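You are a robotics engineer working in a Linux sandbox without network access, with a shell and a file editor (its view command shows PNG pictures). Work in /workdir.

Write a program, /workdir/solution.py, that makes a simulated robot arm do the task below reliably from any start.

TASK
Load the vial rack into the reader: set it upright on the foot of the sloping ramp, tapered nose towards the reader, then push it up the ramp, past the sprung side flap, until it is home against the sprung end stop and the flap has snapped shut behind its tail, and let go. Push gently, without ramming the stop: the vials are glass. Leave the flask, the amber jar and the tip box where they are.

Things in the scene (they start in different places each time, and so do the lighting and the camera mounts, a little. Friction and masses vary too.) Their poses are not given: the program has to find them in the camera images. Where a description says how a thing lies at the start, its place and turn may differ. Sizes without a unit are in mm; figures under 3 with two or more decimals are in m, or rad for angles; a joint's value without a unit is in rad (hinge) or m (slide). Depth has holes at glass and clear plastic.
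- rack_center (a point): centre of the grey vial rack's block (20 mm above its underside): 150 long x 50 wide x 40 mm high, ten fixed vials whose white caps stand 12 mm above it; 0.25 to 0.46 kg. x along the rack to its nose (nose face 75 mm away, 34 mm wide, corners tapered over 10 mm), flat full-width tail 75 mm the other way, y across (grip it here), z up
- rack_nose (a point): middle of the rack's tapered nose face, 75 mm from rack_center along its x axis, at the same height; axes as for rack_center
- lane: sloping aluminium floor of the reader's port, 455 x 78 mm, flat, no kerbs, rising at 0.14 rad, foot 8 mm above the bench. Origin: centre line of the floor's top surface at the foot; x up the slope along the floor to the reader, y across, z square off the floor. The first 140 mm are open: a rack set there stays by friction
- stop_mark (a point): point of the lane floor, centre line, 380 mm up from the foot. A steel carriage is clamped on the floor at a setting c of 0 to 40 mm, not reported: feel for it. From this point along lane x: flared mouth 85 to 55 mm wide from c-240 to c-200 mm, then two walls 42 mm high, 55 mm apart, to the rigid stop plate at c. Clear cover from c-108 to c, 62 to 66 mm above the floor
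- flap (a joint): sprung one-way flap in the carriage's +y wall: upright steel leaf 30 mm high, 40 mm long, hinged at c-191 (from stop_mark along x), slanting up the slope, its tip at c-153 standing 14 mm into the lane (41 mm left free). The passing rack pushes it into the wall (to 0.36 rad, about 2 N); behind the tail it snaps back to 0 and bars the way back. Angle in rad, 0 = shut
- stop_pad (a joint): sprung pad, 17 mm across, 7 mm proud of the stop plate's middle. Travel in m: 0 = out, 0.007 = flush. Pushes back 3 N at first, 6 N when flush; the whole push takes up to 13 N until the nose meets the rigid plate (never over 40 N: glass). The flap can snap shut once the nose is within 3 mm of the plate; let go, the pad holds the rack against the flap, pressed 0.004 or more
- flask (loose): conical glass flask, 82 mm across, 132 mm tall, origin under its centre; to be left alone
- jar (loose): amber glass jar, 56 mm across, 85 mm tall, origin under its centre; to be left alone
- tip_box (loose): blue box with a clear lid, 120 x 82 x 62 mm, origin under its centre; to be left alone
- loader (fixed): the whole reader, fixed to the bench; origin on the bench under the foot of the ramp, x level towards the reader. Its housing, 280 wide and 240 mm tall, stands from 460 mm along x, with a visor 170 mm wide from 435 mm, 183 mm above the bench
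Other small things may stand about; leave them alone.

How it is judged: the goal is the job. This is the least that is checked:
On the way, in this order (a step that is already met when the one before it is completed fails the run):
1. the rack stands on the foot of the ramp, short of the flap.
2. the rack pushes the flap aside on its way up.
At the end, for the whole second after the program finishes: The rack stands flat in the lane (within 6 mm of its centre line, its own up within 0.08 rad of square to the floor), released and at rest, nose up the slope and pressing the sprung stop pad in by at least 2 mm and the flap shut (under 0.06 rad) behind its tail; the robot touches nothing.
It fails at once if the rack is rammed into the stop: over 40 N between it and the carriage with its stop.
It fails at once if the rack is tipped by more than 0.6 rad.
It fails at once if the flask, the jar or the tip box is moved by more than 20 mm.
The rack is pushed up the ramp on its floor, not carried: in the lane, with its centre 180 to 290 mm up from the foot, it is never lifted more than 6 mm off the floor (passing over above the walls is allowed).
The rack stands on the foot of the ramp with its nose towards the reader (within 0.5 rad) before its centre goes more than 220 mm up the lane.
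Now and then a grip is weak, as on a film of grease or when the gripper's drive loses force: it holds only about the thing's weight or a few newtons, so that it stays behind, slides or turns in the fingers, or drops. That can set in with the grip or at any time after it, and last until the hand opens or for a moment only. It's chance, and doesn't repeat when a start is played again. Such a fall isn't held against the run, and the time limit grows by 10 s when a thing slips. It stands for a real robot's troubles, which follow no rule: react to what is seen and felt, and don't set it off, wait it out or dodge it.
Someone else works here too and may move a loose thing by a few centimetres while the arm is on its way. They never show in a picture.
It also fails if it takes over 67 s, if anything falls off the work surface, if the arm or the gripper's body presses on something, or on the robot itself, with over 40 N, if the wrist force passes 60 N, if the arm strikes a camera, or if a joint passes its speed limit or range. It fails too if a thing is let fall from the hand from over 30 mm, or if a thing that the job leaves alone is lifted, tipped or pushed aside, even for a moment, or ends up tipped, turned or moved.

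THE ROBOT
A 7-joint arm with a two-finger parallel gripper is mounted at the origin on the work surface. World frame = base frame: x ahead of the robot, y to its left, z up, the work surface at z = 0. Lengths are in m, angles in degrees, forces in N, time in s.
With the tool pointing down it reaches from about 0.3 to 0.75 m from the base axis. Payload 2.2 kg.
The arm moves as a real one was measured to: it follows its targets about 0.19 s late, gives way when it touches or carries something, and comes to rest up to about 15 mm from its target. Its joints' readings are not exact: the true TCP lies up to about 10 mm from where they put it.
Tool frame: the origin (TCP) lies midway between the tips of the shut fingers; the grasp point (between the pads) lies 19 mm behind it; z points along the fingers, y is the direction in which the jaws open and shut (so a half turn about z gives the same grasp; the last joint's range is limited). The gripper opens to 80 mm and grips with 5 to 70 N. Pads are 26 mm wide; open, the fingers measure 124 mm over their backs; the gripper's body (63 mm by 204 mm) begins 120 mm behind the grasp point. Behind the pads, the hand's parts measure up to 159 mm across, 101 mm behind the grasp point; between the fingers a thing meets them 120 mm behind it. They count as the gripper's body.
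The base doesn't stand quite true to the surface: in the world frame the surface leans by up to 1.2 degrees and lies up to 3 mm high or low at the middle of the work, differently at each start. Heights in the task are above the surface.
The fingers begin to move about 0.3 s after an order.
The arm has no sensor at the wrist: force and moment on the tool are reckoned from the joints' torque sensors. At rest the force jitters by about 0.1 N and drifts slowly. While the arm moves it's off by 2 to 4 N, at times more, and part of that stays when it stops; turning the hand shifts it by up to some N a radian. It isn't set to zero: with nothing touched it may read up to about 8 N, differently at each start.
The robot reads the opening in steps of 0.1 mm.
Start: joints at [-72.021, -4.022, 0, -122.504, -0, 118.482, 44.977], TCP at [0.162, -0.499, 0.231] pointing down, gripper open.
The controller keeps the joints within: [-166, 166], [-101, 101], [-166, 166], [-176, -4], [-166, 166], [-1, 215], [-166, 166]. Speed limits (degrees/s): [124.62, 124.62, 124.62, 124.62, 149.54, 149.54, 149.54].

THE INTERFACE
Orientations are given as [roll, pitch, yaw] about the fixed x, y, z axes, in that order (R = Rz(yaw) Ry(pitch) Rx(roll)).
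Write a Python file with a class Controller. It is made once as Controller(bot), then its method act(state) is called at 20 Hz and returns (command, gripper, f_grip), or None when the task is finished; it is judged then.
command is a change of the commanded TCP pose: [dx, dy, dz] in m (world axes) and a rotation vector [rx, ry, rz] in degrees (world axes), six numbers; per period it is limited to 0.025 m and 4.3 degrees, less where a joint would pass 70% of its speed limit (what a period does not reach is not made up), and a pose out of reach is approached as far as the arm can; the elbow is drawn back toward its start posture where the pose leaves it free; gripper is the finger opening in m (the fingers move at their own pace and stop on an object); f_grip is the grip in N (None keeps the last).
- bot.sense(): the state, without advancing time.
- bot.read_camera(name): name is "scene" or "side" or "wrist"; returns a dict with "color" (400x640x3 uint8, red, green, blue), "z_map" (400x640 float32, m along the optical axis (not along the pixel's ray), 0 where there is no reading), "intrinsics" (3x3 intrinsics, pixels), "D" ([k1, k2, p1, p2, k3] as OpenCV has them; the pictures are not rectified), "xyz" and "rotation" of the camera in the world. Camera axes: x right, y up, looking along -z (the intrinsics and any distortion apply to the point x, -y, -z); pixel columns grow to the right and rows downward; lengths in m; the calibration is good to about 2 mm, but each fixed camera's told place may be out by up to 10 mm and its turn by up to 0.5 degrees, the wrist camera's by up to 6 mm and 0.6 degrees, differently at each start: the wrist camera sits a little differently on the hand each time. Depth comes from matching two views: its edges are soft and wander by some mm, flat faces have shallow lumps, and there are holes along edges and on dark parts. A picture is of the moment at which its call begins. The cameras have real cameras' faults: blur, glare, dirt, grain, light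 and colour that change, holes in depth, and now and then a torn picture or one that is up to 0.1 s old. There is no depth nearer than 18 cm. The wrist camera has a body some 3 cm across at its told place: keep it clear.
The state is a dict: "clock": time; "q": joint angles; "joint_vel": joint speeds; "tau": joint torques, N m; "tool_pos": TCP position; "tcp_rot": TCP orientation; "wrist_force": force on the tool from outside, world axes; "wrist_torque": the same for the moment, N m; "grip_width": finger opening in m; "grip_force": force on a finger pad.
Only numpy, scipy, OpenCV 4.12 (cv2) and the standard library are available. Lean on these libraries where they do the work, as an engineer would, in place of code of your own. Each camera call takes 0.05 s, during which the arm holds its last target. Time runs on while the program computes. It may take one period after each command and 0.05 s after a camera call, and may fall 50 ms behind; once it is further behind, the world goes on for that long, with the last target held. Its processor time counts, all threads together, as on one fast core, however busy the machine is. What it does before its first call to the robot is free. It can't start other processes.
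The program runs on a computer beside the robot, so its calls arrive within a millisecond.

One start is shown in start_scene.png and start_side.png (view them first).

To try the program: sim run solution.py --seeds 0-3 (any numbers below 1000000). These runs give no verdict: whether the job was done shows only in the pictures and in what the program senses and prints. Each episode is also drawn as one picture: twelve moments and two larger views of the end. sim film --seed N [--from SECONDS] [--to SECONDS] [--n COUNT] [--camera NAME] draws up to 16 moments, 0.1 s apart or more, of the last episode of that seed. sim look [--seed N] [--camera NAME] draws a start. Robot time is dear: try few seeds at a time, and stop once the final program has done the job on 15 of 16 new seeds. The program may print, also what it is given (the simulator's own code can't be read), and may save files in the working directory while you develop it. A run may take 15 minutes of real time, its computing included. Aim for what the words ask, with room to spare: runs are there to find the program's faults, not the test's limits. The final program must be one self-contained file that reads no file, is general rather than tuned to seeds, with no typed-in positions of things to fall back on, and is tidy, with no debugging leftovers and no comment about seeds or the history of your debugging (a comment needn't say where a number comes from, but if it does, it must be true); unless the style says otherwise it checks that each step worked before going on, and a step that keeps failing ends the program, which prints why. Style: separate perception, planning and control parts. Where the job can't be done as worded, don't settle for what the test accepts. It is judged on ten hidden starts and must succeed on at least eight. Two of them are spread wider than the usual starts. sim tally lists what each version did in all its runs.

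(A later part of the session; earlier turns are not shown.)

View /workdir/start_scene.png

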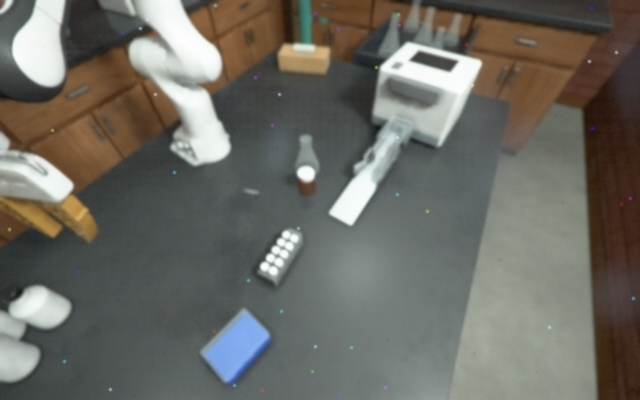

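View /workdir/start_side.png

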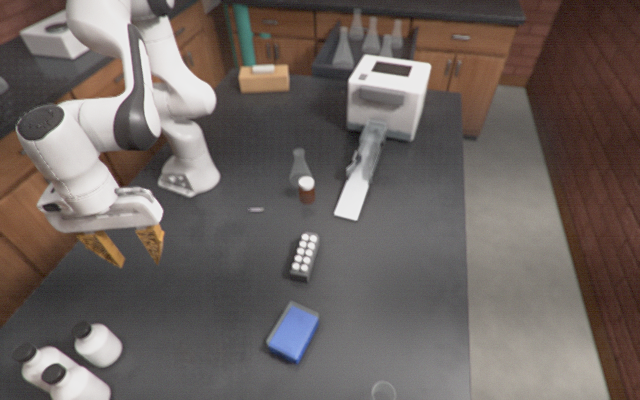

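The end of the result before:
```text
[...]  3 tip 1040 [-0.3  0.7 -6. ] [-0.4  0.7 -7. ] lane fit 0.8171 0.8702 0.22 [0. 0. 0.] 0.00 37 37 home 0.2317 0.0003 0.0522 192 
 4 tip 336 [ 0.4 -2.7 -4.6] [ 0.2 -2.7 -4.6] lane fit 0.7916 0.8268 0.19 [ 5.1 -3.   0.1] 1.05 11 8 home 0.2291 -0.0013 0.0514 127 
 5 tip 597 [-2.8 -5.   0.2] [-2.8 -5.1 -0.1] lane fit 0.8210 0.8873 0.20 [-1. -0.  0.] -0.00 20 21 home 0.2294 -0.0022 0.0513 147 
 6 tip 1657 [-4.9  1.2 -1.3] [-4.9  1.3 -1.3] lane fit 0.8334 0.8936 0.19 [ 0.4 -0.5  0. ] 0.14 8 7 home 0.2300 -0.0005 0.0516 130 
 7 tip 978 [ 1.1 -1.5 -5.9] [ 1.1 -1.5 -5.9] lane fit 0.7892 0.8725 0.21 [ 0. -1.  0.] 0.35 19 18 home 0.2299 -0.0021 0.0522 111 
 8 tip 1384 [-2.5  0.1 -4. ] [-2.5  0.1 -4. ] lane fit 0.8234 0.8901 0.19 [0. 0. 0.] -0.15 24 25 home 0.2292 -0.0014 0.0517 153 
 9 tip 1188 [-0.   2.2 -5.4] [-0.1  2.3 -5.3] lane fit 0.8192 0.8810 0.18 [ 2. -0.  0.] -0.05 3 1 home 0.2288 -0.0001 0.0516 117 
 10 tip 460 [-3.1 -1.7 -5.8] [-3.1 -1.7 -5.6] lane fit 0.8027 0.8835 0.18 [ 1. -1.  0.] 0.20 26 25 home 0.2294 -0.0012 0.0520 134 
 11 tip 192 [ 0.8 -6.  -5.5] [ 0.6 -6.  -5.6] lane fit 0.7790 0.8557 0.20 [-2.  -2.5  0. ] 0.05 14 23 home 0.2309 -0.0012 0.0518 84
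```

```bash
cd /workdir; cp solution.py sol_debug.py; python3 - <<'E'
s=open('solution.py').read()
s='\n'.join(l for l in s.split('\n') if 'DEBUG' not in l).rstrip()+'\n'
open('solution.py','w').write(s)
E
awk 'length>115{print FILENAME": "FNR" "length}' solution.py; sed -n '130,$p' solution.py | head -430
```

```bash
cd /workdir; sed -n '560,$p' solution.py
```

```text
solution.py: 902 120
solution.py: 981 118
    return np.all((points[..., :n] > low) & (points[..., :n] < high), axis=-1)


def tool_rotation(state):
    return Rotation.from_euler("xyz", state["tcp_rot"], degrees=True)


# ======================================================================================
# Perception
# ======================================================================================

class View:
    """One camera picture, with its depth turned into world points."""
    _rays = {}

    def __init__(self, bot, name, shift=(0.0, 0.0, 0.0)):
        shot = bot.read_camera(name)
        self.colour, self.K, self.D = shot["color"], shot["intrinsics"], shot["D"]
        self.depth = shot["z_map"]
        self.valid = self.depth > 0
        axes = Rotation.from_euler("xyz", shot["rotation"], degrees=True).as_matrix()
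        self.camera = Frame(shot["xyz"] + shift, axes * [1, -1, -1])
        if name not in self._rays:
            rows, cols = self.depth.shape
            pixels = lattice(np.arange(rows), np.arange(cols))[:, None, ::-1].astype(np.float32)
            rays = cv2.undistortPoints(pixels, self.K, self.D).reshape(rows, cols, 2)
            self._rays[name] = np.dstack([rays, np.ones((rows, cols), np.float32)])
        self.rays = self._rays[name]

    def cloud(self):
        """The world point of every pixel."""
        return self.camera.world(self.rays * self.depth[..., None])

    def points(self):
        return self.cloud()[self.valid]

    def pixels(self, points):
        """Column and row at which world points appear."""
        zero = np.zeros(3)
        uv = cv2.projectPoints(self.camera.local(points), zero, zero, self.K, self.D)[0]
        return np.rint(uv[:, 0]).astype(int)


class HeightMap:
    """Greatest height in each cell of a grid, for matching shapes against.

    A shape is a list of probes (x, y, height expected there, tolerance).
    """
    UNSEEN = -1.0

    def __init__(self, points, low, high, cell, unseen_score):
        self.low, self.cell, self.unseen_score = np.asarray(low) - cell, cell, unseen_score
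        shape = np.ceil((np.asarray(high) - self.low) / cell).astype(int) + 2
        points = points[within(points, low, high)]
        index = ((points[:, :2] - self.low) / cell).astype(int)
        self.heights = np.full(shape, self.UNSEEN, np.float32)
        np.maximum.at(self.heights.ravel(), index[:, 0] * shape[1] + index[:, 1],
                      points[:, 2].astype(np.float32))

    def cells_between(self, low, high):
        index = np.argwhere((self.heights > low) & (self.heights < high))
        return self.low + (index + 0.5) * self.cell

    def match(self, probes, places, yaws):
        """The best (score, xy, yaw) of a shape among the given places and turns."""
        best = (0.0, np.zeros(2), 0.0)
        if len(places) == 0:
            return best
        places32 = ((places - self.low) / self.cell - 0.5).astype(np.float32)
        expected, tolerance = probes[:, 2:].astype(np.float32).T
        for yaw in yaws:
            c, s = np.cos(yaw), np.sin(yaw)
            arms = (probes[:, :2] @ [[c, s], [-s, c]] / self.cell).astype(np.float32)
            seen = cv2.remap(self.heights, places32[:, 1:] + arms[:, 1], places32[:, :1] + arms[:, 0],
                             cv2.INTER_NEAREST, borderValue=self.UNSEEN)
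            fit = np.maximum(0, 1 - ((seen - expected) / tolerance) ** 2)
            scores = np.where(seen == self.UNSEEN, np.float32(self.unseen_score), fit).mean(axis=1)
            k = scores.argmax()
            if scores[k] > best[0]:
                best = (float(scores[k]), places[k], yaw)
        return best

    def search(self, probes, xy, yaw, stages):
        """Match ever more finely round a guess; a stage is (x reach, y reach, step, turn, step)."""
        for reach_x, reach_y, step, turn, turn_step in stages:
            places = xy + lattice(spread(reach_x, step), spread(reach_y, step))
            score, xy, yaw = self.match(probes, places, yaw + np.radians(spread(turn, turn_step)))
        return score, xy, yaw


def probes_at(xy, height, tolerance):
    xy = np.asarray(xy)
    return np.column_stack([xy, np.broadcast_to(height, len(xy)), np.broadcast_to(tolerance, len(xy))])


def camera_offset(view, state):
    """How far, in tool axes, the wrist camera misplaces the open fingers' tips."""
    tool = Frame(state["tool_pos"], tool_rotation(state).as_matrix())
    cloud = tool.local(view.cloud())
    face_y = state["grip_width"] / 2
    finger = view.valid & within(cloud, (-0.03, face_y - 0.012, -0.04), (0.03, face_y + 0.02, 0.012))
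    tip = cloud[ndimage.binary_opening(finger)]
    if len(tip) < 30:
        return None
    inner_y = np.percentile(tip[:, 1], 15)
    face = tip[abs(tip[:, 1] - inner_y) < 0.001]
    offset = [np.percentile(tip[:, 0], 95) - FINGER_HALF, np.median(face[:, 1]) - face_y,
              np.percentile(face[:, 2], 98)]
    return np.clip(offset, -0.006, 0.006)


def fit_bench(points):
    points = points[within(points, (*BENCH_LOW, -0.04), (*BENCH_HIGH, 0.04))]
    if len(points) < 2000:
        raise StepFailed("the bench is not in view")
    return Plane.fit(points, (0.02, 0.01, 0.005, 0.003))


@dataclass
class Site:
    """The fixed things as measured: bench, lane and the carriage's setting."""
    bench: Plane
    lane: Frame
    setting: float = 0.0

    def relief(self, points):
        """Height of points above what carries them, the lane floor or the bench."""
        local = self.lane.local(points)
        over_lane = within(local, (0.0, -LANE_HALF), (LANE_LENGTH, LANE_HALF))
        return np.where(over_lane, local[..., 2], points[..., 2] - self.bench.z(points))


def find_lane(points):
    """Rough site from a fixed camera: the open ramp with bare bench on three sides."""
    bench = fit_bench(points)
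    levelled = np.c_[points[:, :2], points[:, 2] - bench.z(points)]
    grid = HeightMap(levelled[levelled[:, 2] < 0.1], BENCH_LOW, BENCH_HIGH, 0.005, 0.3)
    middle = 0.07
    along = np.linspace(0.005, 0.125, 9)
    floor = np.r_[lattice(along, [-0.032, 0, 0.032]), lattice(np.linspace(0.14, 0.24, 6), [0])]
    around = np.r_[lattice(along, [-0.047, 0.047]), lattice([-0.008], spread(0.03, 0.015))]
    probes = np.r_[probes_at(floor, FOOT_Z + np.tan(SLOPE) * floor[:, 0], 0.007),
                   probes_at(around, 0.0, 0.007)] - [middle, 0, 0, 0]
    height = FOOT_Z + np.tan(SLOPE) * middle
    places = thinned(grid.cells_between(height - 0.003, height + 0.003), 1500)
    _, xy, yaw = grid.match(probes, places, np.radians(np.arange(0, 360, 4)))
    score, xy, yaw = grid.search(probes, xy, yaw, [(0.014, 0.014, 0.002, 5, 1)])
    if score < 0.6:
        return None
    return Site(bench, bench.frame(xy, yaw).moved(x=-middle, z=FOOT_Z, pitch=-SLOPE))


def floor_probes():
    """The edges of the open part of the floor, seen square on."""
    along, across = np.linspace(0.01, 0.125, 24), spread(0.03, 0.006)
    inset = np.array([0.0007, 0.0015, 0.003, 0.007])
    inside = np.r_[lattice(along, np.r_[LANE_HALF - inset, inset - LANE_HALF]), lattice(inset, across)]
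    outside = np.r_[lattice(along, np.r_[LANE_HALF + inset, -inset - LANE_HALF]), lattice(-inset, across)]
    return np.r_[probes_at(inside, 0.0, 0.004),
                 probes_at(outside, -FOOT_Z - np.tan(SLOPE) * outside[:, 0], 0.006)]


def wall_probes(setting):
    """The tops of the carriage's walls and the floor beside them, leaving out the flap."""
    x = np.arange(MOUTH_X + 0.002, THROAT_X + 0.06, 0.002)
    y = np.interp(x, (MOUTH_X, THROAT_X), (MOUTH_HALF, THROAT_HALF))
    rows = []
    for beyond, height in ((-0.003, 0.0), (-0.0015, 0.0), (0.001, WALL_Z), (0.002, WALL_Z), (0.003, WALL_Z)):
        wall = np.c_[x + setting, y + beyond]
        rows.append(probes_at(np.r_[wall[x < THROAT_X], wall * [1, -1]], height, 0.008))
    return np.vstack(rows)


def measure_lane(points, rough):
    """Close site from the wrist camera: the floor's plane and edges, then the carriage's walls."""
    local = rough.lane.local(points)
    floor = local[within(local, (0.03, -0.018, -0.025), (0.17, 0.018, 0.025))]
    if len(floor) < 1000:
        return None
    on_floor = Plane.fit(floor, (0.01, 0.004, 0.002)).frame((0, 0), 0.0)
    lane = Frame(rough.lane.world(on_floor.p), rough.lane.R @ on_floor.R)

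    local = lane.local(points)
    grid = HeightMap(local[local[:, 2] < 0.06], (-0.05, -0.09), (0.32, 0.09), 0.001, 0.5)
    _, xy, yaw = grid.search(floor_probes(), np.zeros(2), 0.0,
                             [(0.03, 0.024, 0.002, 6, 1), (0.003, 0.003, 0.001, 1.2, 0.3)])
    setting = MAX_SETTING / 2
    for reach in (MAX_SETTING / 2 + 0.006, 0.004):
        settings = setting + spread(reach, 0.001)
        fits = [grid.search(wall_probes(c), xy, yaw, [(0.0, 0.006, 0.0005, 0, 1)])[0] for c in settings]
        setting = settings[np.argmax(fits)]
        score, xy, yaw = grid.search(np.r_[floor_probes(), np.tile(wall_probes(setting), (2, 1))], xy, yaw,
                                     [(0.003, 0.006, 0.001, 2.0, 0.4), (0.001, 0.001, 0.0005, 0.45, 0.15)])
    if score < 0.65 or max(fits) < 0.6:
        return None
    return Site(fit_bench(points), lane.moved(*xy, yaw=yaw), setting)


def find_rack(points, site):
    """Rough (xy, yaw) of the rack, either end first: a bar of its size standing free."""
    levelled = np.c_[points[:, :2], site.relief(points)]
    grid = HeightMap(levelled[levelled[:, 2] < 0.1], BENCH_LOW, BENCH_HIGH, 0.005, 0.3)
    along, across = np.linspace(-0.065, 0.065, 11), [-0.016, 0, 0.016]
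    around = np.r_[lattice(along, [-0.036, 0.036]), lattice([-0.086, 0.086], across)]
    probes = np.r_[probes_at(lattice(along, across), 0.05, 0.03), probes_at(around, 0.0, 0.02)]
    places = thinned(grid.cells_between(0.036, 0.075), 1500)
    score, xy, yaw = grid.match(probes, places, np.radians(np.arange(0, 180, 4)))
    return (xy, yaw) if score > 0.7 else None


def rack_probes():
    """The rack seen from above: caps, deck, tapered nose, and the drop all round."""
    xy = lattice(spread(0.081, 0.003), spread(0.030, 0.003) + 0.0005)
    taper = np.clip((xy[:, 0] - RACK_HALF[0] + NOSE_TAPER[0]) / NOSE_TAPER[0], 0, 1) * NOSE_TAPER[1]
    on_deck = (abs(xy[:, 0]) < RACK_HALF[0]) & (abs(xy[:, 1]) < RACK_HALF[1] - taper)
    on_cap = np.linalg.norm(xy[:, None] - CAP_XY, axis=2).min(axis=1) < CAP_RADIUS
    return probes_at(xy, np.select([on_cap, on_deck], [CAP_Z, DECK_Z], DECK_Z - 0.012), 0.007)


def measure_rack(points, site, heading=None):
    """The rack's frame from the wrist camera, or None if it is not plain to see.

    The nose is told by its taper and the caps' layout, unless its rough heading is given.
    """
    rough = find_rack(thinned(points, 40000), site)
    if rough is None:
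        return None
    guess = site.bench.frame(*rough)
    local = guess.local(points)
    top = local[within(local, (-0.06, -0.02), (0.06, 0.02)) & (site.relief(points) > 0.025)]
    if len(top) < 1000:
        return None
    grid = HeightMap(top, (-0.06, -0.02), (0.06, 0.02), 0.002, 0.0)
    envelope = ndimage.maximum_filter(grid.heights, 9)
    caps = np.c_[grid.cells_between(0, 1), envelope[grid.heights > 0]]
    start = Plane.fit(caps, (0.03, 0.008, 0.004)).coef - [0, 0, CAP_Z]
    top = thinned(top, 800)

    def off_deck_or_caps(coef):
        height = top[:, 2] - Plane(coef).z(top)
        return height - np.where(height > (DECK_Z + CAP_Z) / 2, CAP_Z, DECK_Z)

    coef = least_squares(off_deck_or_caps, start, loss="cauchy", f_scale=0.001, x_scale=[1, 1, 0.05]).x
    deck = Plane(coef + [0, 0, DECK_Z]).frame((0, 0), 0.0).moved(z=-DECK_Z)
    guess = Frame(guess.world(deck.p), guess.R @ deck.R)

    local = guess.local(points)
    local[:, 2] = np.maximum(local[:, 2], DECK_Z - 0.012)
    grid = HeightMap(local, (-0.11, -0.06), (0.11, 0.06), 0.001, 0.6)
    probes = rack_probes()
    fits = []
    for end in (0.0, np.pi):
        if heading is None or np.cos(guess.yaw + end - heading) > 0:
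            _, xy, yaw = grid.search(probes[::2], np.zeros(2), end, [(0.021, 0.009, 0.003, 6, 2)])
            fits.append(grid.search(probes, xy, yaw, [(0.002, 0.002, 0.0005, 1.6, 0.4)]))
    (score, xy, yaw), *others = sorted(fits, key=lambda fit: -fit[0])
    if score < 0.68 or any(other[0] > score - 0.008 for other in others):
        return None
    return guess.moved(*xy, yaw=yaw)


def measure_home(view, site):
    """Where the rack's tail is along the lane (None if unseen), and whether the flap is behind it."""
    local = site.lane.local(view.cloud())

    def solid(low, high):
        return local[ndimage.binary_opening(view.valid & within(local, low, high))]

    caps = solid((0.0, -0.03, CAP_Z - 0.005), (LANE_LENGTH, 0.03, CAP_Z + 0.006))
    if len(caps) < 500:
        return None, False
    middle = np.percentile(caps[:, 1], [2, 98]).mean()
    tail = np.percentile(caps[:, 0], 0.5) - (RACK_HALF[0] + CAP_XY[0, 0] - CAP_RADIUS)
    leaf = solid((tail - 0.013, middle, FLAP_Z - 0.010),
                 (tail - 0.004, middle + RACK_HALF[1] - 0.003, FLAP_Z + 0.004))
    return tail, len(leaf) > 40


class Clutter:
    """The parts of the bench that the fixed cameras cannot see to be bare.

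    Glass leaves holes in the depth, so a hole counts as a thing.  What the arm hides keeps
    its earlier state.
    """
    CELL = 0.006
    LEAST_HOLE = 220                     # pixels; smaller holes are speckle

    def __init__(self):
        axes = [np.arange(low, high, self.CELL) for low, high in zip(BENCH_LOW, BENCH_HIGH)]
        self.xy = lattice(*axes)
        self.taken = np.ones([len(axis) for axis in axes], bool)

    def update(self, sightings, site, rack, tool_pos):
        """Take in (view, site as that camera has it) pairs; the rack itself is not clutter."""
        bare = np.zeros(len(self.xy), bool)
        covered = bare.copy()
        for view, own in sightings:
            shift = site.lane.p - own.lane.p
            cloud = view.cloud() + shift
            height = cloud[..., 2] - shift[2] - own.bench.z(cloud - shift)
            on_rack = within(rack.local(cloud), -RACK_HALF - 0.015, RACK_HALF + 0.015)
            on_lane = within(site.lane.local(cloud), (-0.01, -0.06), (LANE_LENGTH, 0.06))
            by_hand = np.linalg.norm(cloud[..., :2] - tool_pos[:2], axis=2) < 0.07
            hidden = view.valid & (height > np.where(by_hand & ~on_rack, 0.02, TALLEST_THING))
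            solid = view.valid & ~(hidden | on_rack | on_lane | (height < 0.02))
            blobs = cv2.morphologyEx((solid | ~view.valid).astype(np.uint8), cv2.MORPH_OPEN, np.ones((5, 5)))
            _, labels, stats, _ = cv2.connectedComponentsWithStats(blobs, connectivity=4)
            thing = (blobs > 0) & (solid | (stats[:, cv2.CC_STAT_AREA] > self.LEAST_HOLE)[labels])
            hidden = cv2.dilate(hidden.astype(np.uint8), np.ones((7, 7))) > 0

            cells = self.xy - shift[:2]
            u, v = view.pixels(np.c_[cells, own.bench.z(cells)]).T
            seen = (u >= 0) & (u < thing.shape[1]) & (v >= 0) & (v < thing.shape[0])
            u, v = u * seen, v * seen
            seen &= ~hidden[v, u]
            bare |= seen & ~thing[v, u]
            covered |= seen & thing[v, u]
        self.taken = (~bare & (covered | self.taken.ravel())).reshape(self.taken.shape)


class GripWatch:
    """Notices a failing grip: the force sagging, the opening changing as the rack slides
    towards the fingers' tips, or the caps shifting in the wrist picture as it turns."""
    SEARCH, TOLERANCE = 30, 7            # pixels
    LOOK_EVERY = 0.25

    def __init__(self, take_view, state, rack):
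        self.take_view, self.width, self.last_look = take_view, state["grip_width"], state["clock"]
        view = take_view()
        uv = view.pixels(rack.world(lattice([-0.015, 0.035], [-0.02, 0.02], [CAP_Z])))
        size = np.array(view.depth.shape[::-1])
        self.low = np.clip(uv.min(axis=0), self.SEARCH, size - 3 * self.SEARCH)
        self.high = np.clip(uv.max(axis=0), self.low + self.SEARCH, size - self.SEARCH)
        self.patch = self._crop(view, 0)
        self.doubts = 0

    def _crop(self, view, margin):
        (u0, v0), (u1, v1) = self.low - margin, self.high + margin
        return cv2.GaussianBlur(cv2.cvtColor(view.colour[v0:v1, u0:u1], cv2.COLOR_RGB2GRAY), (5, 5), 0)

    def failing(self, state):
        if state["grip_force"] < 0.6 * GRIP_FORCE or abs(state["grip_width"] - self.width) > 0.0008:
            return True
        if self.doubts or state["clock"] > self.last_look + self.LOOK_EVERY:
            self.last_look = state["clock"]
            fit = cv2.matchTemplate(self._crop(self.take_view(), self.SEARCH), self.patch, cv2.TM_CCOEFF_NORMED)
            _, likeness, _, place = cv2.minMaxLoc(fit)
            shift = np.linalg.norm(np.subtract(place, self.SEARCH))
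            self.doubts = self.doubts + 1 if shift > self.TOLERANCE or likeness < 0.45 else 0
        return self.doubts >= 2              # one picture alone may be torn


# ======================================================================================
# Planning
#
# A hand pose is (x, y, z, yaw, tilt x, tilt y): the TCP, the heading of tool x, not
# wrapped, and a rotation vector that tilts the downward-pointing hand.
# ======================================================================================

GRASP_X, GRASP_Z = -0.002, 0.013                 # of the TCP, in the rack's frame
PLACE_X = 0.085                                  # of the rack's centre, up the lane
LOW_CARRY, HIGH_CARRY = 0.042, TALLEST_THING + 0.025     # of the rack's underside
CAMERA_ASIDE = 0.0145                            # of the wrist camera, along tool -y
PUSH_Y, PUSH_Z = -0.004, 0.020                   # of the fingertips: clear of flap and wall
PUSH_LEAN = np.radians(3)                        # so that the tips touch first
WRIST_MIDDLE, WRIST_RANGE = np.radians([39, 152])   # of hand heading less the arm's bearing


def hand_pose(frame, yaw):
    """The pose pointing down `frame`'s z axis, with the equivalent of its heading nearest `yaw`."""
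    axis = np.cross(UP, frame.up)
    tilt = axis / np.sinc(np.arccos(min(frame.up[2], 1.0)) / np.pi)
    x = Rotation.from_rotvec(-tilt).apply(frame.R[:, 0])
    return np.r_[frame.p, yaw + wrapped(np.arctan2(x[1], x[0]) - yaw), tilt[:2]]


def hand_rotation(pose):
    return Rotation.from_rotvec([*pose[4:], 0.0]) * Rotation.from_euler("xz", [np.pi, pose[3]])


def raised(pose, rise):
    return pose + [0, 0, rise, 0, 0, 0]


def overturn(xy, yaw):
    """How far heading `yaw` at xy takes the last joint beyond its safe range."""
    return np.maximum(abs(yaw - np.arctan2(xy[1], xy[0]) - WRIST_MIDDLE) - WRIST_RANGE, 0)


def reachable_yaw(xy, yaw, near, period=2 * np.pi):
    """Of the headings yaw + k period that the wrist can take at xy, the one nearest `near`."""
    options = yaw + period * np.arange(-4, 5)
    return options[np.argmin(100 * overturn(xy, options) + abs(options - near))]


def viewing_pose(site, xy, yaw, height):
    """A hand pose with xy in the gap between the fingers as the wrist camera sees it."""
    over = Frame.standing(np.r_[xy, site.bench.z(np.asarray(xy)) + height], yaw)
    return hand_pose(over.moved(y=-CAMERA_ASIDE), yaw)


def stands_on_foot(rack, site):
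    x, y, z = site.lane.local(rack.p)
    aligned = rack.R[:, 0] @ site.lane.R[:, 0] > np.cos(0.12) and rack.up @ site.lane.up > np.cos(0.06)
    nose_y = site.lane.local(rack.world([RACK_HALF[0], 0, 0]))[1]
    return aligned and 0.05 < x < 0.125 and abs(y) < 0.010 and abs(nose_y) < 0.012 and abs(z) < 0.006


@dataclass
class Grasp:
    """Hand poses for taking the rack and setting it down, and the TCP's height on the rack."""
    take: np.ndarray
    put: np.ndarray
    height: float


def plan_grasp(rack, site, yaw_now):
    """The grasp with the least turning, shallower if the ramp lies under a finger."""
    tips = rack.world(lattice(spread(0.018, 0.018), [-0.044, -0.03, 0.03, 0.044], [0.0]))
    height = np.clip(0.005 - site.relief(tips).min(), GRASP_Z, DECK_Z - 0.012)
    goal = site.lane.moved(x=PLACE_X)
    push_yaw = reachable_yaw(goal.p, goal.yaw, yaw_now)
    options = []
    for flip, turns in product((0.0, np.pi), product((-1, 0, 1), repeat=2)):
        take, put = (hand_pose(frame.moved(GRASP_X, 0.0, height, flip), yaw_now + 2 * np.pi * k)
                     for frame, k in zip((rack, goal), turns))
        turning = abs(take[3] - yaw_now) + 2 * abs(put[3] - take[3]) + abs(push_yaw - put[3])
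        strain = overturn(take, take[3]) + overturn(put, put[3])
        options.append((turning + 100 * strain, Grasp(take, put, height)))
    return min(options, key=lambda option: option[0])[1]
```

```text


class CarryPlanner:
    """Finds a level route for the held rack: low and round the clutter if it can, else over it."""
    OUTLINE = np.r_[lattice(np.linspace(-0.075, 0.067, 7), [-0.025, 0.025]),
                    lattice([-0.075, 0.075], [-0.012, 0.012]), lattice([0.0], [-0.04, 0.04])]
    LEAST_GAP, GRASPING_GAP, EASY_GAP = 0.018, 0.028, 0.045
    LEAST_REACH = 0.3
    PROGRESS = np.linspace(0, 1, 41)

    def __init__(self, clutter, site):
        self.site = site
        self.cell = clutter.CELL
        x, y, _ = site.lane.local(np.c_[clutter.xy, site.bench.z(clutter.xy) + 0.06]).T
        x = x - site.setting
        inner = np.interp(x, (MOUTH_X, THROAT_X), (MOUTH_HALF, 0.0))
        walls = ((x > MOUTH_X) & (abs(y) > inner) & (abs(y) < 0.055)).reshape(clutter.taken.shape)
        # The walls are fixed and closely measured, so the rack may pass them nearer.
        self.room = np.minimum(ndimage.distance_transform_edt(~clutter.taken) * self.cell,
                               ndimage.distance_transform_edt(~walls) * self.cell + 0.012)

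    def _outlines(self, poses):
        """Points round the rack and fingers, seen from above, at each pose."""
        turned = np.exp(1j * poses[:, 3:4]) * (self.OUTLINE @ [1, 1j])
        return np.dstack([turned.real, turned.imag]) + poses[:, None, :2]

    def _gaps(self, poses):
        """The room round the rack at each pose."""
        cells = (self._outlines(poses) - BENCH_LOW) / self.cell
        return ndimage.map_coordinates(self.room, np.moveaxis(cells, -1, 0), order=1).min(axis=1)

    def _route(self, grasp, swerve, run_in, turning):
        """A Bezier curve at bench level that ends along the lane; the turn is made over part of it."""
        take, put, t = grasp.take, grasp.put, self.PROGRESS[:, None]
        behind = put[:2] - run_in * self.site.lane.R[:2, 0]
        xy = ((1 - t) ** 3 * take[:2] + 3 * t * (1 - t) ** 2 * (take[:2] + swerve)
              + 3 * t ** 2 * (1 - t) * behind + t ** 3 * put[:2])
        turned = np.interp(self.PROGRESS, turning, (0, 1))
        yaw = take[3] + (put[3] - take[3]) * turned ** 2 * (3 - 2 * turned)
        return np.c_[xy, self.site.bench.z(xy) + grasp.height, yaw, np.zeros((len(xy), 2))]

    def plan(self, grasp):
        """Hand poses from above the rack to above its place on the ramp."""
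        routes = [self._route(grasp, *shape) for shape in product(
            lattice(spread(0.21, 0.07), spread(0.21, 0.07)), (0.05, 0.12, 0.22),
            ((0.0, 0.8), (0.0, 0.45), (0.35, 0.8)))]
        gaps = self._gaps(np.vstack(routes)).reshape(len(routes), -1)
        lengths = np.linalg.norm(np.diff(np.array(routes)[..., :2], axis=1), axis=2).sum(axis=1)
        crowding = (np.maximum(1 - gaps / self.EASY_GAP, 0) ** 2).mean(axis=1)
        needed = max(min(self.LEAST_GAP, gaps[0, 0] - 0.002, gaps[0, -1] - 0.002), 0.008)
        in_reach = np.linalg.norm(np.array(routes)[..., :2], axis=2).min(axis=1) > self.LEAST_REACH
        costs = np.where(in_reach & (gaps.min(axis=1) > needed), lengths + 2 * crowding, np.inf)
        if np.isinf(costs.min()):
            return raised(self._route(grasp, np.zeros(2), 0.0, (0.0, 1.0)), HIGH_CARRY)
        route = routes[np.argmin(costs)]
        return raised(route, max(LOW_CARRY, grasp.take[2] - route[0, 2] + 0.02))

    def refuge(self, route, grasp, pose):
        """The way along the route from `pose` to the nearest place to set the rack down, and
        the pose there: either end, or bare bench with room to grip it again."""
        outlines = self._outlines(route)
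        in_lane = self.site.lane.local(np.dstack([outlines, self.site.bench.z(outlines)]))
        free = ~within(in_lane, (-0.015, -0.055), (LANE_LENGTH, 0.055)).any(axis=1)
        free &= self._gaps(route) > self.GRASPING_GAP
        free[[0, -1]] = True
        distance = np.linalg.norm((route - pose)[:, :4] * [1, 1, 0, 0.08], axis=1)
        here, there = np.argmin(distance), np.argmin(np.where(free, distance, np.inf))
        way = route[here + 1:there + 1] if there >= here else route[there:here][::-1]
        on_bench = raised(route[there], self.site.bench.z(route[there]) + grasp.height - route[there, 2])
        return way, {0: grasp.take, len(route) - 1: grasp.put}.get(there, on_bench)


def pushing_pose(site, tail_x, y=PUSH_Y, z=PUSH_Z):
    """The hand pose with the front of the shut fingers at tail_x up the lane."""
    frame = site.lane.moved(tail_x - FINGER_HALF, y, z, pitch=-PUSH_LEAN)
    return hand_pose(frame, reachable_yaw(site.lane.p, site.lane.yaw, site.lane.yaw))


# ======================================================================================
# Control
#
# Motions are generators that yield one command a period.
# ======================================================================================

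class Arm:
    """Follows hand poses, trimming out the arm's sag and friction from its own readings."""
    PERIOD, LAG = 0.05, 0.19
    MAX_STEP, MAX_TURN = 0.024, np.radians(4.1)
    TRIM_GAIN, TRIM_RATE = 0.7, 2.5      # proportional and integral
    TRIM_SPEED = 0.12                    # trimming fades at speed, where the lag is less sure
    TURN_RATE = np.radians(70)

    def __init__(self, bot):
        self.bot = bot
        self.state = bot.sense()
        yaw = reachable_yaw(self.position, np.radians(self.state["tcp_rot"][2]), 0.0)
        self.target = np.r_[self.position, yaw, 0.0, 0.0]
        self.sent_p, self.sent_r = self.position.copy(), tool_rotation(self.state)
        self.history = deque([np.r_[self.clock, self.target]], maxlen=12)
        self.trim = np.zeros(6)
        self.forces = deque([self.state["wrist_force"]], maxlen=3)
        self.opening = 0.08

    clock = property(lambda self: self.state["clock"])
    position = property(lambda self: np.asarray(self.state["tool_pos"]))
    width = property(lambda self: self.state["grip_width"])
    force = property(lambda self: np.mean(self.forces, axis=0))

    def due(self, lag=LAG):
        """The target of `lag` ago: where the hand should be by now."""
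        times, *columns = np.transpose(self.history)
        return np.array([np.interp(self.clock - lag, times, column) for column in columns])

    def error(self, pose):
        turn = hand_rotation(pose) * tool_rotation(self.state).inv()
        return np.r_[pose[:3] - self.position, turn.as_rotvec()]

    def step(self, pressing=None):
        """One period towards the target.  Along `pressing` the arm is left to give way."""
        self.state = self.bot.sense()
        self.history.append(np.r_[self.clock, self.target])
        error = self.error(self.due())
        if pressing is not None:
            error[:3] -= pressing * (error[:3] @ pressing)
        pace = abs(self.due(0.0) - self.due(0.3)) / 0.3 * [1, 1, 1, 0.25, 0.25, 0.25]
        error *= np.clip(1.5 - np.linalg.norm(pace) / self.TRIM_SPEED, 0.2, 1.0)
        limit = np.repeat([0.025, 0.15], 3)
        self.trim = np.clip(self.trim + self.TRIM_RATE * self.PERIOD * error, -limit, limit)
        trim = self.trim + self.TRIM_GAIN * error

        shift = self.target[:3] + trim[:3] - self.sent_p
        turn = (Rotation.from_rotvec(trim[3:]) * hand_rotation(self.target) * self.sent_r.inv()).as_rotvec()
        shift *= self.MAX_STEP / max(np.linalg.norm(shift), self.MAX_STEP)
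        turn *= self.MAX_TURN / max(np.linalg.norm(turn), self.MAX_TURN)
        self.sent_p, self.sent_r = self.sent_p + shift, Rotation.from_rotvec(turn) * self.sent_r
        yield np.r_[shift, np.degrees(turn)], self.opening, GRIP_FORCE
        self.forces.append(self.state["wrist_force"])

    def follow(self, poses, speed, stop=None, pressing=None, ramp=0.4):
        """Run through the poses, easing in and out.  Returns False if `stop()` cut it short."""
        path = np.vstack([self.target, poses])
        legs = np.diff(path, axis=0)
        times = np.maximum(np.linalg.norm(legs[:, :3], axis=1) / speed,
                           np.linalg.norm(legs[:, 3:], axis=1) / self.TURN_RATE)
        times = np.r_[0.0, np.cumsum(times + 1e-6)]
        start = self.bot.sense()["clock"]
        window = np.linspace(-ramp, 0.0, 9)
        elapsed = 0.0
        while elapsed < times[-1] + ramp:
            elapsed = min(self.bot.sense()["clock"] - start + self.PERIOD, elapsed + 2 * self.PERIOD)
            self.target = np.array([np.interp(elapsed + window, times, column).mean() for column in path.T])
            yield from self.step(pressing)
            if stop is not None and stop():
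                self.target = self.due()
                return False
        return True

    def settle(self, tolerance=0.0015, patience=1.5, stop=None, pressing=None):
        """Hold until the hand is at rest on the target.  Returns False if `stop()` cut it short."""
        start = self.bot.sense()["clock"]
        while self.clock < start + patience:
            before = self.position
            yield from self.step(pressing)
            if stop is not None and stop():
                return False
            error = self.error(self.target) * np.repeat([1, 0.12], 3)
            if np.linalg.norm(error) < tolerance and np.linalg.norm(self.position - before) < 0.2 * tolerance:
                break
        return True

    def hold(self, seconds, pressing=None):
        for _ in range(round(seconds / self.PERIOD)):
            yield from self.step(pressing)

    def set_fingers(self, opening, pressing=None):
        """Open or shut the fingers and wait until they have stopped."""
        self.opening = opening
        yield from self.hold(0.4, pressing)
        for _ in range(30):
            before = self.width
            yield from self.step(pressing)
            if abs(self.width - before) < 0.0003:
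                break

    def feeler(self, direction, limit):
        """A test for the force from `direction` rising more than `limit` above what it is now."""
        base = self.force
        return lambda: (self.force - base) @ direction > limit


# ======================================================================================
# Task
# ======================================================================================

class Controller:
    """Finds things, puts the rack on the ramp, pushes it home; each step is checked."""
    FIXED_CAMERAS = ("scene", "side")
    VIEW_HEIGHT, LANE_VIEW_HEIGHT = 0.16, 0.24   # of the TCP above the bench
    HOVER = 0.062                                # of the TCP above the grasp
    OPEN, GRASP_OPENING = 0.08, 0.066
    TRAVEL, CARRY, APPROACH, TOUCH, PUSH, CREEP = 0.30, 0.16, 0.08, 0.025, 0.05, 0.018   # speeds

    def __init__(self, bot):
        self.bot = bot
        self.arm = Arm(bot)
        self.clutter = Clutter()
        self.offset = np.zeros(3)                # of the wrist camera, in tool axes
        self.camera_sites = {}
        self.site = None
        self.commands = self.run()

    def act(self, state):
        self.arm.state = state
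        try:
            return next(self.commands, None)
        except StepFailed as failure:
            print(f"Stopped at {state['clock']:.1f} s: {failure}")
            return None

    def run(self):
        self.calibrate()
        sightings = self.survey()
        guess = self.spot_rack(sightings)
        parked = self.arm.position
        yield from self.inspect_lane()
        self.clutter.update(sightings, self.site, self.site.bench.frame(*guess), parked)
        for _ in range(5):
            rack = yield from self.inspect_rack(*guess)
            if stands_on_foot(rack, self.site):
                break
            guess = yield from self.transfer(rack)
        else:
            raise StepFailed("the rack could not be set on the foot of the ramp")
        yield from self.push_home(rack)

    def report(self, news):
        print(f"{self.arm.clock:5.1f} s  {news}")

    # ---- looking ----

    def wrist_view(self):
        return View(self.bot, "wrist", -tool_rotation(self.arm.state).apply(self.offset))

    def calibrate(self):
        offsets = [camera_offset(View(self.bot, "wrist"), self.arm.state) for _ in range(3)]
        offsets = [offset for offset in offsets if offset is not None]
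        if offsets:
            self.offset = np.median(offsets, axis=0)

    def survey(self):
        """A view from each fixed camera that finds the lane, with the site as it has it."""
        sightings = []
        for name in self.FIXED_CAMERAS:
            for _ in range(3):
                view = View(self.bot, name)
                site = self.camera_sites.get(name) or find_lane(view.points())
                if site is not None:
                    self.camera_sites[name] = site
                    sightings.append((view, site))
                    break
        if not sightings:
            raise StepFailed("the fixed cameras do not find the ramp")
        return sightings

    def spot_rack(self, sightings):
        for view, own in sightings:
            found = find_rack(view.points(), own)
            if found is not None:
                return found
        raise StepFailed("the fixed cameras do not find the rack")

    def go_view(self, pose):
        """Move to a viewing pose with open fingers, rising first if the hand is low."""
        arm = self.arm
        rise = min(pose[2], self.VIEW_HEIGHT - 0.02) - arm.target[2]
        if rise > 0.02:
            yield from arm.follow(raised(arm.target, rise), self.TRAVEL, ramp=0.3)
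        arm.opening = self.OPEN
        yield from arm.follow(pose, self.TRAVEL, ramp=0.5)
        yield from arm.settle(0.004)

    def inspect_lane(self):
        for rough, x in product(list(self.camera_sites.values()), (0.145, 0.125)):
            xy = rough.lane.world([x, 0, 0])[:2]
            yaw = reachable_yaw(xy, rough.lane.yaw, rough.lane.yaw)
            yield from self.go_view(viewing_pose(rough, xy, yaw, self.LANE_VIEW_HEIGHT))
            self.site = measure_lane(self.wrist_view().points(), rough)
            if self.site is not None:
                self.report(f"lane measured, carriage set at {self.site.setting * 1000:.0f} mm")
                return
        raise StepFailed("the wrist camera cannot measure the lane")

    def inspect_rack(self, xy, yaw):
        """Measure the rack from above, starting where it is thought to be."""
        for attempt in range(4):
            yaw = reachable_yaw(xy, yaw, self.arm.target[3], np.pi)
            yield from self.go_view(viewing_pose(self.site, xy, yaw, self.VIEW_HEIGHT + 0.03 * attempt))
            points = self.wrist_view().points()
            rack = measure_rack(points, self.site)
            if rack is not None:
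                return rack
            xy, yaw = find_rack(points, self.site) or self.spot_rack(self.survey())
        raise StepFailed("the wrist camera cannot measure the rack")

    # ---- moving the rack to the ramp ----

    def transfer(self, rack):
        """One try at taking the rack to the ramp.  Returns the (xy, yaw) to look for it at."""
        arm = self.arm
        arm.opening = self.GRASP_OPENING
        self.clutter.update(self.survey(), self.site, rack, arm.position)
        rack, grasp = yield from self.line_up(rack)
        if rack is not None and (yield from self.grip(rack, grasp)):
            yield from self.carry(rack, grasp)
        yield from arm.set_fingers(self.GRASP_OPENING, pressing=UP)
        return arm.target[:2], arm.target[3]

    def line_up(self, rack):
        """Hover just over the rack and look again, until it is still where it was thought to be."""
        arm = self.arm
        grasp = plan_grasp(rack, self.site, arm.target[3])
        for _ in range(3):
            above = grasp.take + np.r_[self.HOVER * rack.up, 0, 0, 0]
            if abs(above[3] - arm.target[3]) > 0.5 or np.linalg.norm(above[:2] - arm.target[:2]) > 0.04:
                yield from arm.follow(np.r_[above[:2], max(arm.target[2], above[2]), above[3:]], self.TRAVEL)
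            yield from arm.follow(above, self.CARRY)
            yield from arm.settle(0.003)
            rack = measure_rack(self.wrist_view().points(), self.site, rack.yaw)
            if rack is None:
                break
            last, grasp = grasp, plan_grasp(rack, self.site, arm.target[3])
            change = grasp.take - last.take
            if np.linalg.norm(change[:3]) < 0.006 and np.linalg.norm(change[3:]) < 0.06:
                return rack, grasp
            self.report("the rack has moved")
        self.report("the hand could not be lined up with the rack")
        return None, None

    def grip(self, rack, grasp):
        """Lower the fingers round the rack and close them.  True if they hold it."""
        arm = self.arm
        bump = arm.feeler(UP, 8.0)
        arrived = (yield from arm.follow(grasp.take, self.APPROACH, bump)) and (yield from arm.settle(0.002, 0.8, bump))
        if not arrived or np.linalg.norm(arm.error(grasp.take)[:3]) > 0.008:
            self.report("the fingers met something on the way down")
            return False
        yield from arm.set_fingers(0.0, pressing=rack.R[:, 1])
        if not self.holding():
            self.report(f"the fingers closed to {arm.width * 1000:.0f} mm, not on the rack")
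        return self.holding()

    def holding(self):
        return -0.006 < self.arm.width - 2 * RACK_HALF[1] < 0.004

    def carry(self, rack, grasp):
        """Carry the gripped rack and set it down: on the ramp, or close by if the grip fails."""
        arm = self.arm
        self.clutter.update(self.survey(), self.site, rack, arm.position)
        planner = CarryPlanner(self.clutter, self.site)
        route = planner.plan(grasp)
        watch = GripWatch(self.wrist_view, arm.state, rack)
        unloaded = arm.force

        def trouble():
            return watch.failing(arm.state) or np.linalg.norm(arm.force - unloaded) > 18.0

        just_above = grasp.put + np.r_[0.008 * self.site.lane.up, 0, 0, 0]
        carried = ((yield from arm.follow(route[0], self.CARRY, trouble))
                   and (yield from arm.follow(route, self.CARRY, trouble))
                   and (yield from arm.settle(0.004, 0.6, trouble))
                   and (yield from arm.follow(just_above, self.APPROACH, trouble))
                   and (yield from arm.settle(0.002, 1.0, trouble)))
        if carried:
            yield from self.set_down(grasp.put, self.TOUCH)
            return
        self.report("the grip is failing" if self.holding() else "the rack has left the fingers")
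        way, rest = planner.refuge(route, grasp, arm.target)
        if self.holding() and len(way):
            yield from arm.follow(way, self.CARRY, lambda: not self.holding())
        if self.holding():
            yield from self.set_down(rest, 2 * self.TOUCH)

    def set_down(self, pose, speed):
        """Lower until the rack's weight is felt to be taken, or to just past `pose`."""
        arm = self.arm
        landed = arm.feeler(UP, 5.5)
        if (yield from arm.follow(raised(pose, -0.006), speed, landed, pressing=UP, ramp=0.2)):
            yield from arm.settle(0.002, 0.35, landed, pressing=UP)

    # ---- pushing ----

    def push_home(self, rack):
        """Push on the tail with the shut fingers until the stop is felt, then check by eye."""
        arm, site = self.arm, self.site
        self.report("the rack stands on the foot of the ramp")
        arm.opening = 0.0
        tail, y, _ = site.lane.local(rack.world([-RACK_HALF[0], 0, PUSH_Z]))
        for firmness in (10.5, 14.0, 18.0):
            yield from self.push(tail, y, firmness)
            tail, flap_shut = yield from self.withdraw()
            if tail is None:
                raise StepFailed("the rack is not to be seen in the lane")
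            if flap_shut and abs(tail - site.setting - FLAP_TIP_X) < 0.015:
                self.report("the rack is home and the flap is shut")
                return
            self.report("the rack is not home yet")
            y = PUSH_Y
        raise StepFailed("the flap does not shut behind the rack")

    def push(self, tail, y, firmness):
        arm, site = self.arm, self.site
        ahead = site.lane.R[:, 0]
        home = site.setting + STOP_X - 2 * RACK_HALF[0]
        yield from arm.follow(pushing_pose(site, tail - 0.014, y, 0.075), self.TRAVEL)
        yield from arm.settle(0.004)
        bump = arm.feeler(UP, 9.0)
        if not (yield from arm.follow(pushing_pose(site, tail - 0.012, y), self.APPROACH, bump)):
            raise StepFailed("something is in the way behind the rack")
        yield from arm.settle(0.003, 0.6)

        if tail < home - 0.025:
            way = [pushing_pose(site, x, y if x <= tail else PUSH_Y) for x in (tail, (tail + home) / 2, home - 0.015)]
            if not (yield from arm.follow(way, self.PUSH, arm.feeler(-ahead, 17.0))):
                self.report("the rack is stuck short of the stop")
                return
        stop_felt = arm.feeler(-ahead, firmness)
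        yield from arm.follow(pushing_pose(site, home + 0.07), self.CREEP, stop_felt, pressing=ahead, ramp=0.1)
        yield from arm.hold(0.3, pressing=ahead)

    def withdraw(self):
        """Ease off the rack, rise out of the lane and look at tail and flap."""
        arm, site = self.arm, self.site
        tail = site.lane.local(arm.position)[0] + FINGER_HALF
        yield from arm.follow(pushing_pose(site, tail - 0.012), 0.06, pressing=site.lane.R[:, 0], ramp=0.2)
        yield from arm.follow([pushing_pose(site, tail - 0.02, z=0.06), pushing_pose(site, tail - 0.04, z=0.09)],
                              self.APPROACH)
        yield from arm.settle(0.004)
        for _ in range(3):
            tail, flap_shut = measure_home(self.wrist_view(), site)
            if flap_shut:
                break
        return tail, flap_shut
```

```bash
cd /workdir; python3 - <<'E'
s=open('solution.py').read()
def rep(a,b):
    global s
    assert s.count(a)==1,(a,s.count(a)); s=s.replace(a,b)
rep('''        arrived = (yield from arm.follow(grasp.take, self.APPROACH, bump)) and (yield from arm.settle(0.002, 0.8, bump))
''','''        arrived = ((yield from arm.follow(grasp.take, self.APPROACH, bump))
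                   and (yield from arm.settle(0.002, 0.8, bump)))
''')
rep('''            way = [pushing_pose(site, x, y if x <= tail else PUSH_Y) for x in (tail, (tail + home) / 2, home - 0.015)]
''','''            way = [pushing_pose(site, tail, y), pushing_pose(site, (tail + home) / 2),
                   pushing_pose(site, home - 0.015)]
''')
rep('''    def push(self, tail, y, firmness):
''','''    def push(self, tail, y, firmness):
        """Get behind the tail, slide the rack up, then creep on until the force rises by `firmness`."""
''')
rep('''    def calibrate(self):
''','''    def calibrate(self):
        """Find how the wrist camera sits on the hand from where it sees the fingers."""
''')
rep('''            self.offset = np.median(offsets, axis=0)
''','''            self.offset = np.median(offsets, axis=0)
        else:
            self.report("no fingertip seen in depth; using the wrist camera's told place")
''')
open('solution.py','w').write(s)
E
sim run solution.py --seeds 100-107
```

```text
seed 100: ran (36.14 s, 0.24 s of it while the program computed)
  peaks (forces smoothed over 0.04 s; joint_speed as a share of its limit): {'wrist_N': 16.37, 'joint_speed': 0.35}
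  printed:
      4.5 s  lane measured, carriage set at 42 mm
     20.2 s  the rack stands on the foot of the ramp
     34.8 s  the rack is home and the flap is shut
seed 101: ran (34.8 s, 0.25 s of it while the program computed)
  peaks (forces smoothed over 0.04 s; joint_speed as a share of its limit): {'wrist_N': 13.6, 'joint_speed': 0.57}
  printed:
      4.6 s  lane measured, carriage set at 12 mm
     19.6 s  the rack stands on the foot of the ramp
     33.5 s  the rack is home and the flap is shut
seed 102: ran (35.82 s, 0.27 s of it while the program computed)
  peaks (forces smoothed over 0.04 s; joint_speed as a share of its limit): {'wrist_N': 13.91, 'joint_speed': 0.53}; upsets: ['rack was moved 26 mm at 5.3 s']
  printed:
      4.5 s  lane measured, carriage set at 24 mm
     20.2 s  the rack stands on the foot of the ramp
     34.5 s  the rack is home and the flap is shut
seed 103: ran (36.67 s, 0.37 s of it while the program computed)
  peaks (forces smoothed over 0.04 s; joint_speed as a share of its limit): {'wrist_N': 14.07, 'joint_speed': 0.29}; upsets: ['rack was moved 18 mm at 1.4 s']
  printed:
      4.6 s  lane measured, carriage set at 33 mm
     20.9 s  the rack stands on the foot of the ramp
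     35.3 s  the rack is home and the flap is shut
seed 104: ran (34.74 s, 0.34 s of it while the program computed)
  peaks (forces smoothed over 0.04 s; joint_speed as a share of its limit): {'wrist_N': 14.22, 'joint_speed': 0.48}
  printed:
      4.4 s  lane measured, carriage set at 14 mm
     19.7 s  the rack stands on the foot of the ramp
     33.4 s  the rack is home and the flap is shut
seed 105: ran (36.22 s, 0.32 s of it while the program computed)
  peaks (forces smoothed over 0.04 s; joint_speed as a share of its limit): {'wrist_N': 13.88, 'joint_speed': 0.42}; upsets: ['rack was moved 29 mm at 6.0 s']
  printed:
      4.5 s  lane measured, carriage set at 18 mm
     21.0 s  the rack stands on the foot of the ramp
     34.9 s  the rack is home and the flap is shut
seed 106: ran (36.8 s, 0.35 s of it while the program computed)
  peaks (forces smoothed over 0.04 s; joint_speed as a share of its limit): {'wrist_N': 13.0, 'joint_speed': 0.29}
  printed:
      4.5 s  lane measured, carriage set at 36 mm
     21.1 s  the rack stands on the foot of the ramp
     35.5 s  the rack is home and the flap is shut
seed 107: ran (45.52 s, 0.47 s of it while the program computed)
  peaks (forces smoothed over 0.04 s; joint_speed as a share of its limit): {'wrist_N': 13.01, 'joint_speed': 0.36}
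  printed:
      4.6 s  lane measured, carriage set at 21 mm
     12.2 s  the grip is failing
     30.3 s  the rack stands on the foot of the ramp
     44.2 s  the rack is home and the flap is shut
seed 100 drawn, picture: /workdir/pics/film_25_100.png
seed 101 drawn, picture: /workdir/pics/film_25_101.png
seed 102 drawn, picture: /workdir/pics/film_25_102.png
seed 103 drawn, picture: /workdir/pics/film_25_103.png
seed 104 drawn, picture: /workdir/pics/film_25_104.png
seed 105 drawn, picture: /workdir/pics/film_25_105.png
seed 106 drawn, picture: /workdir/pics/film_25_106.png
seed 107 drawn, picture: /workdir/pics/film_25_107.png
8 run
```

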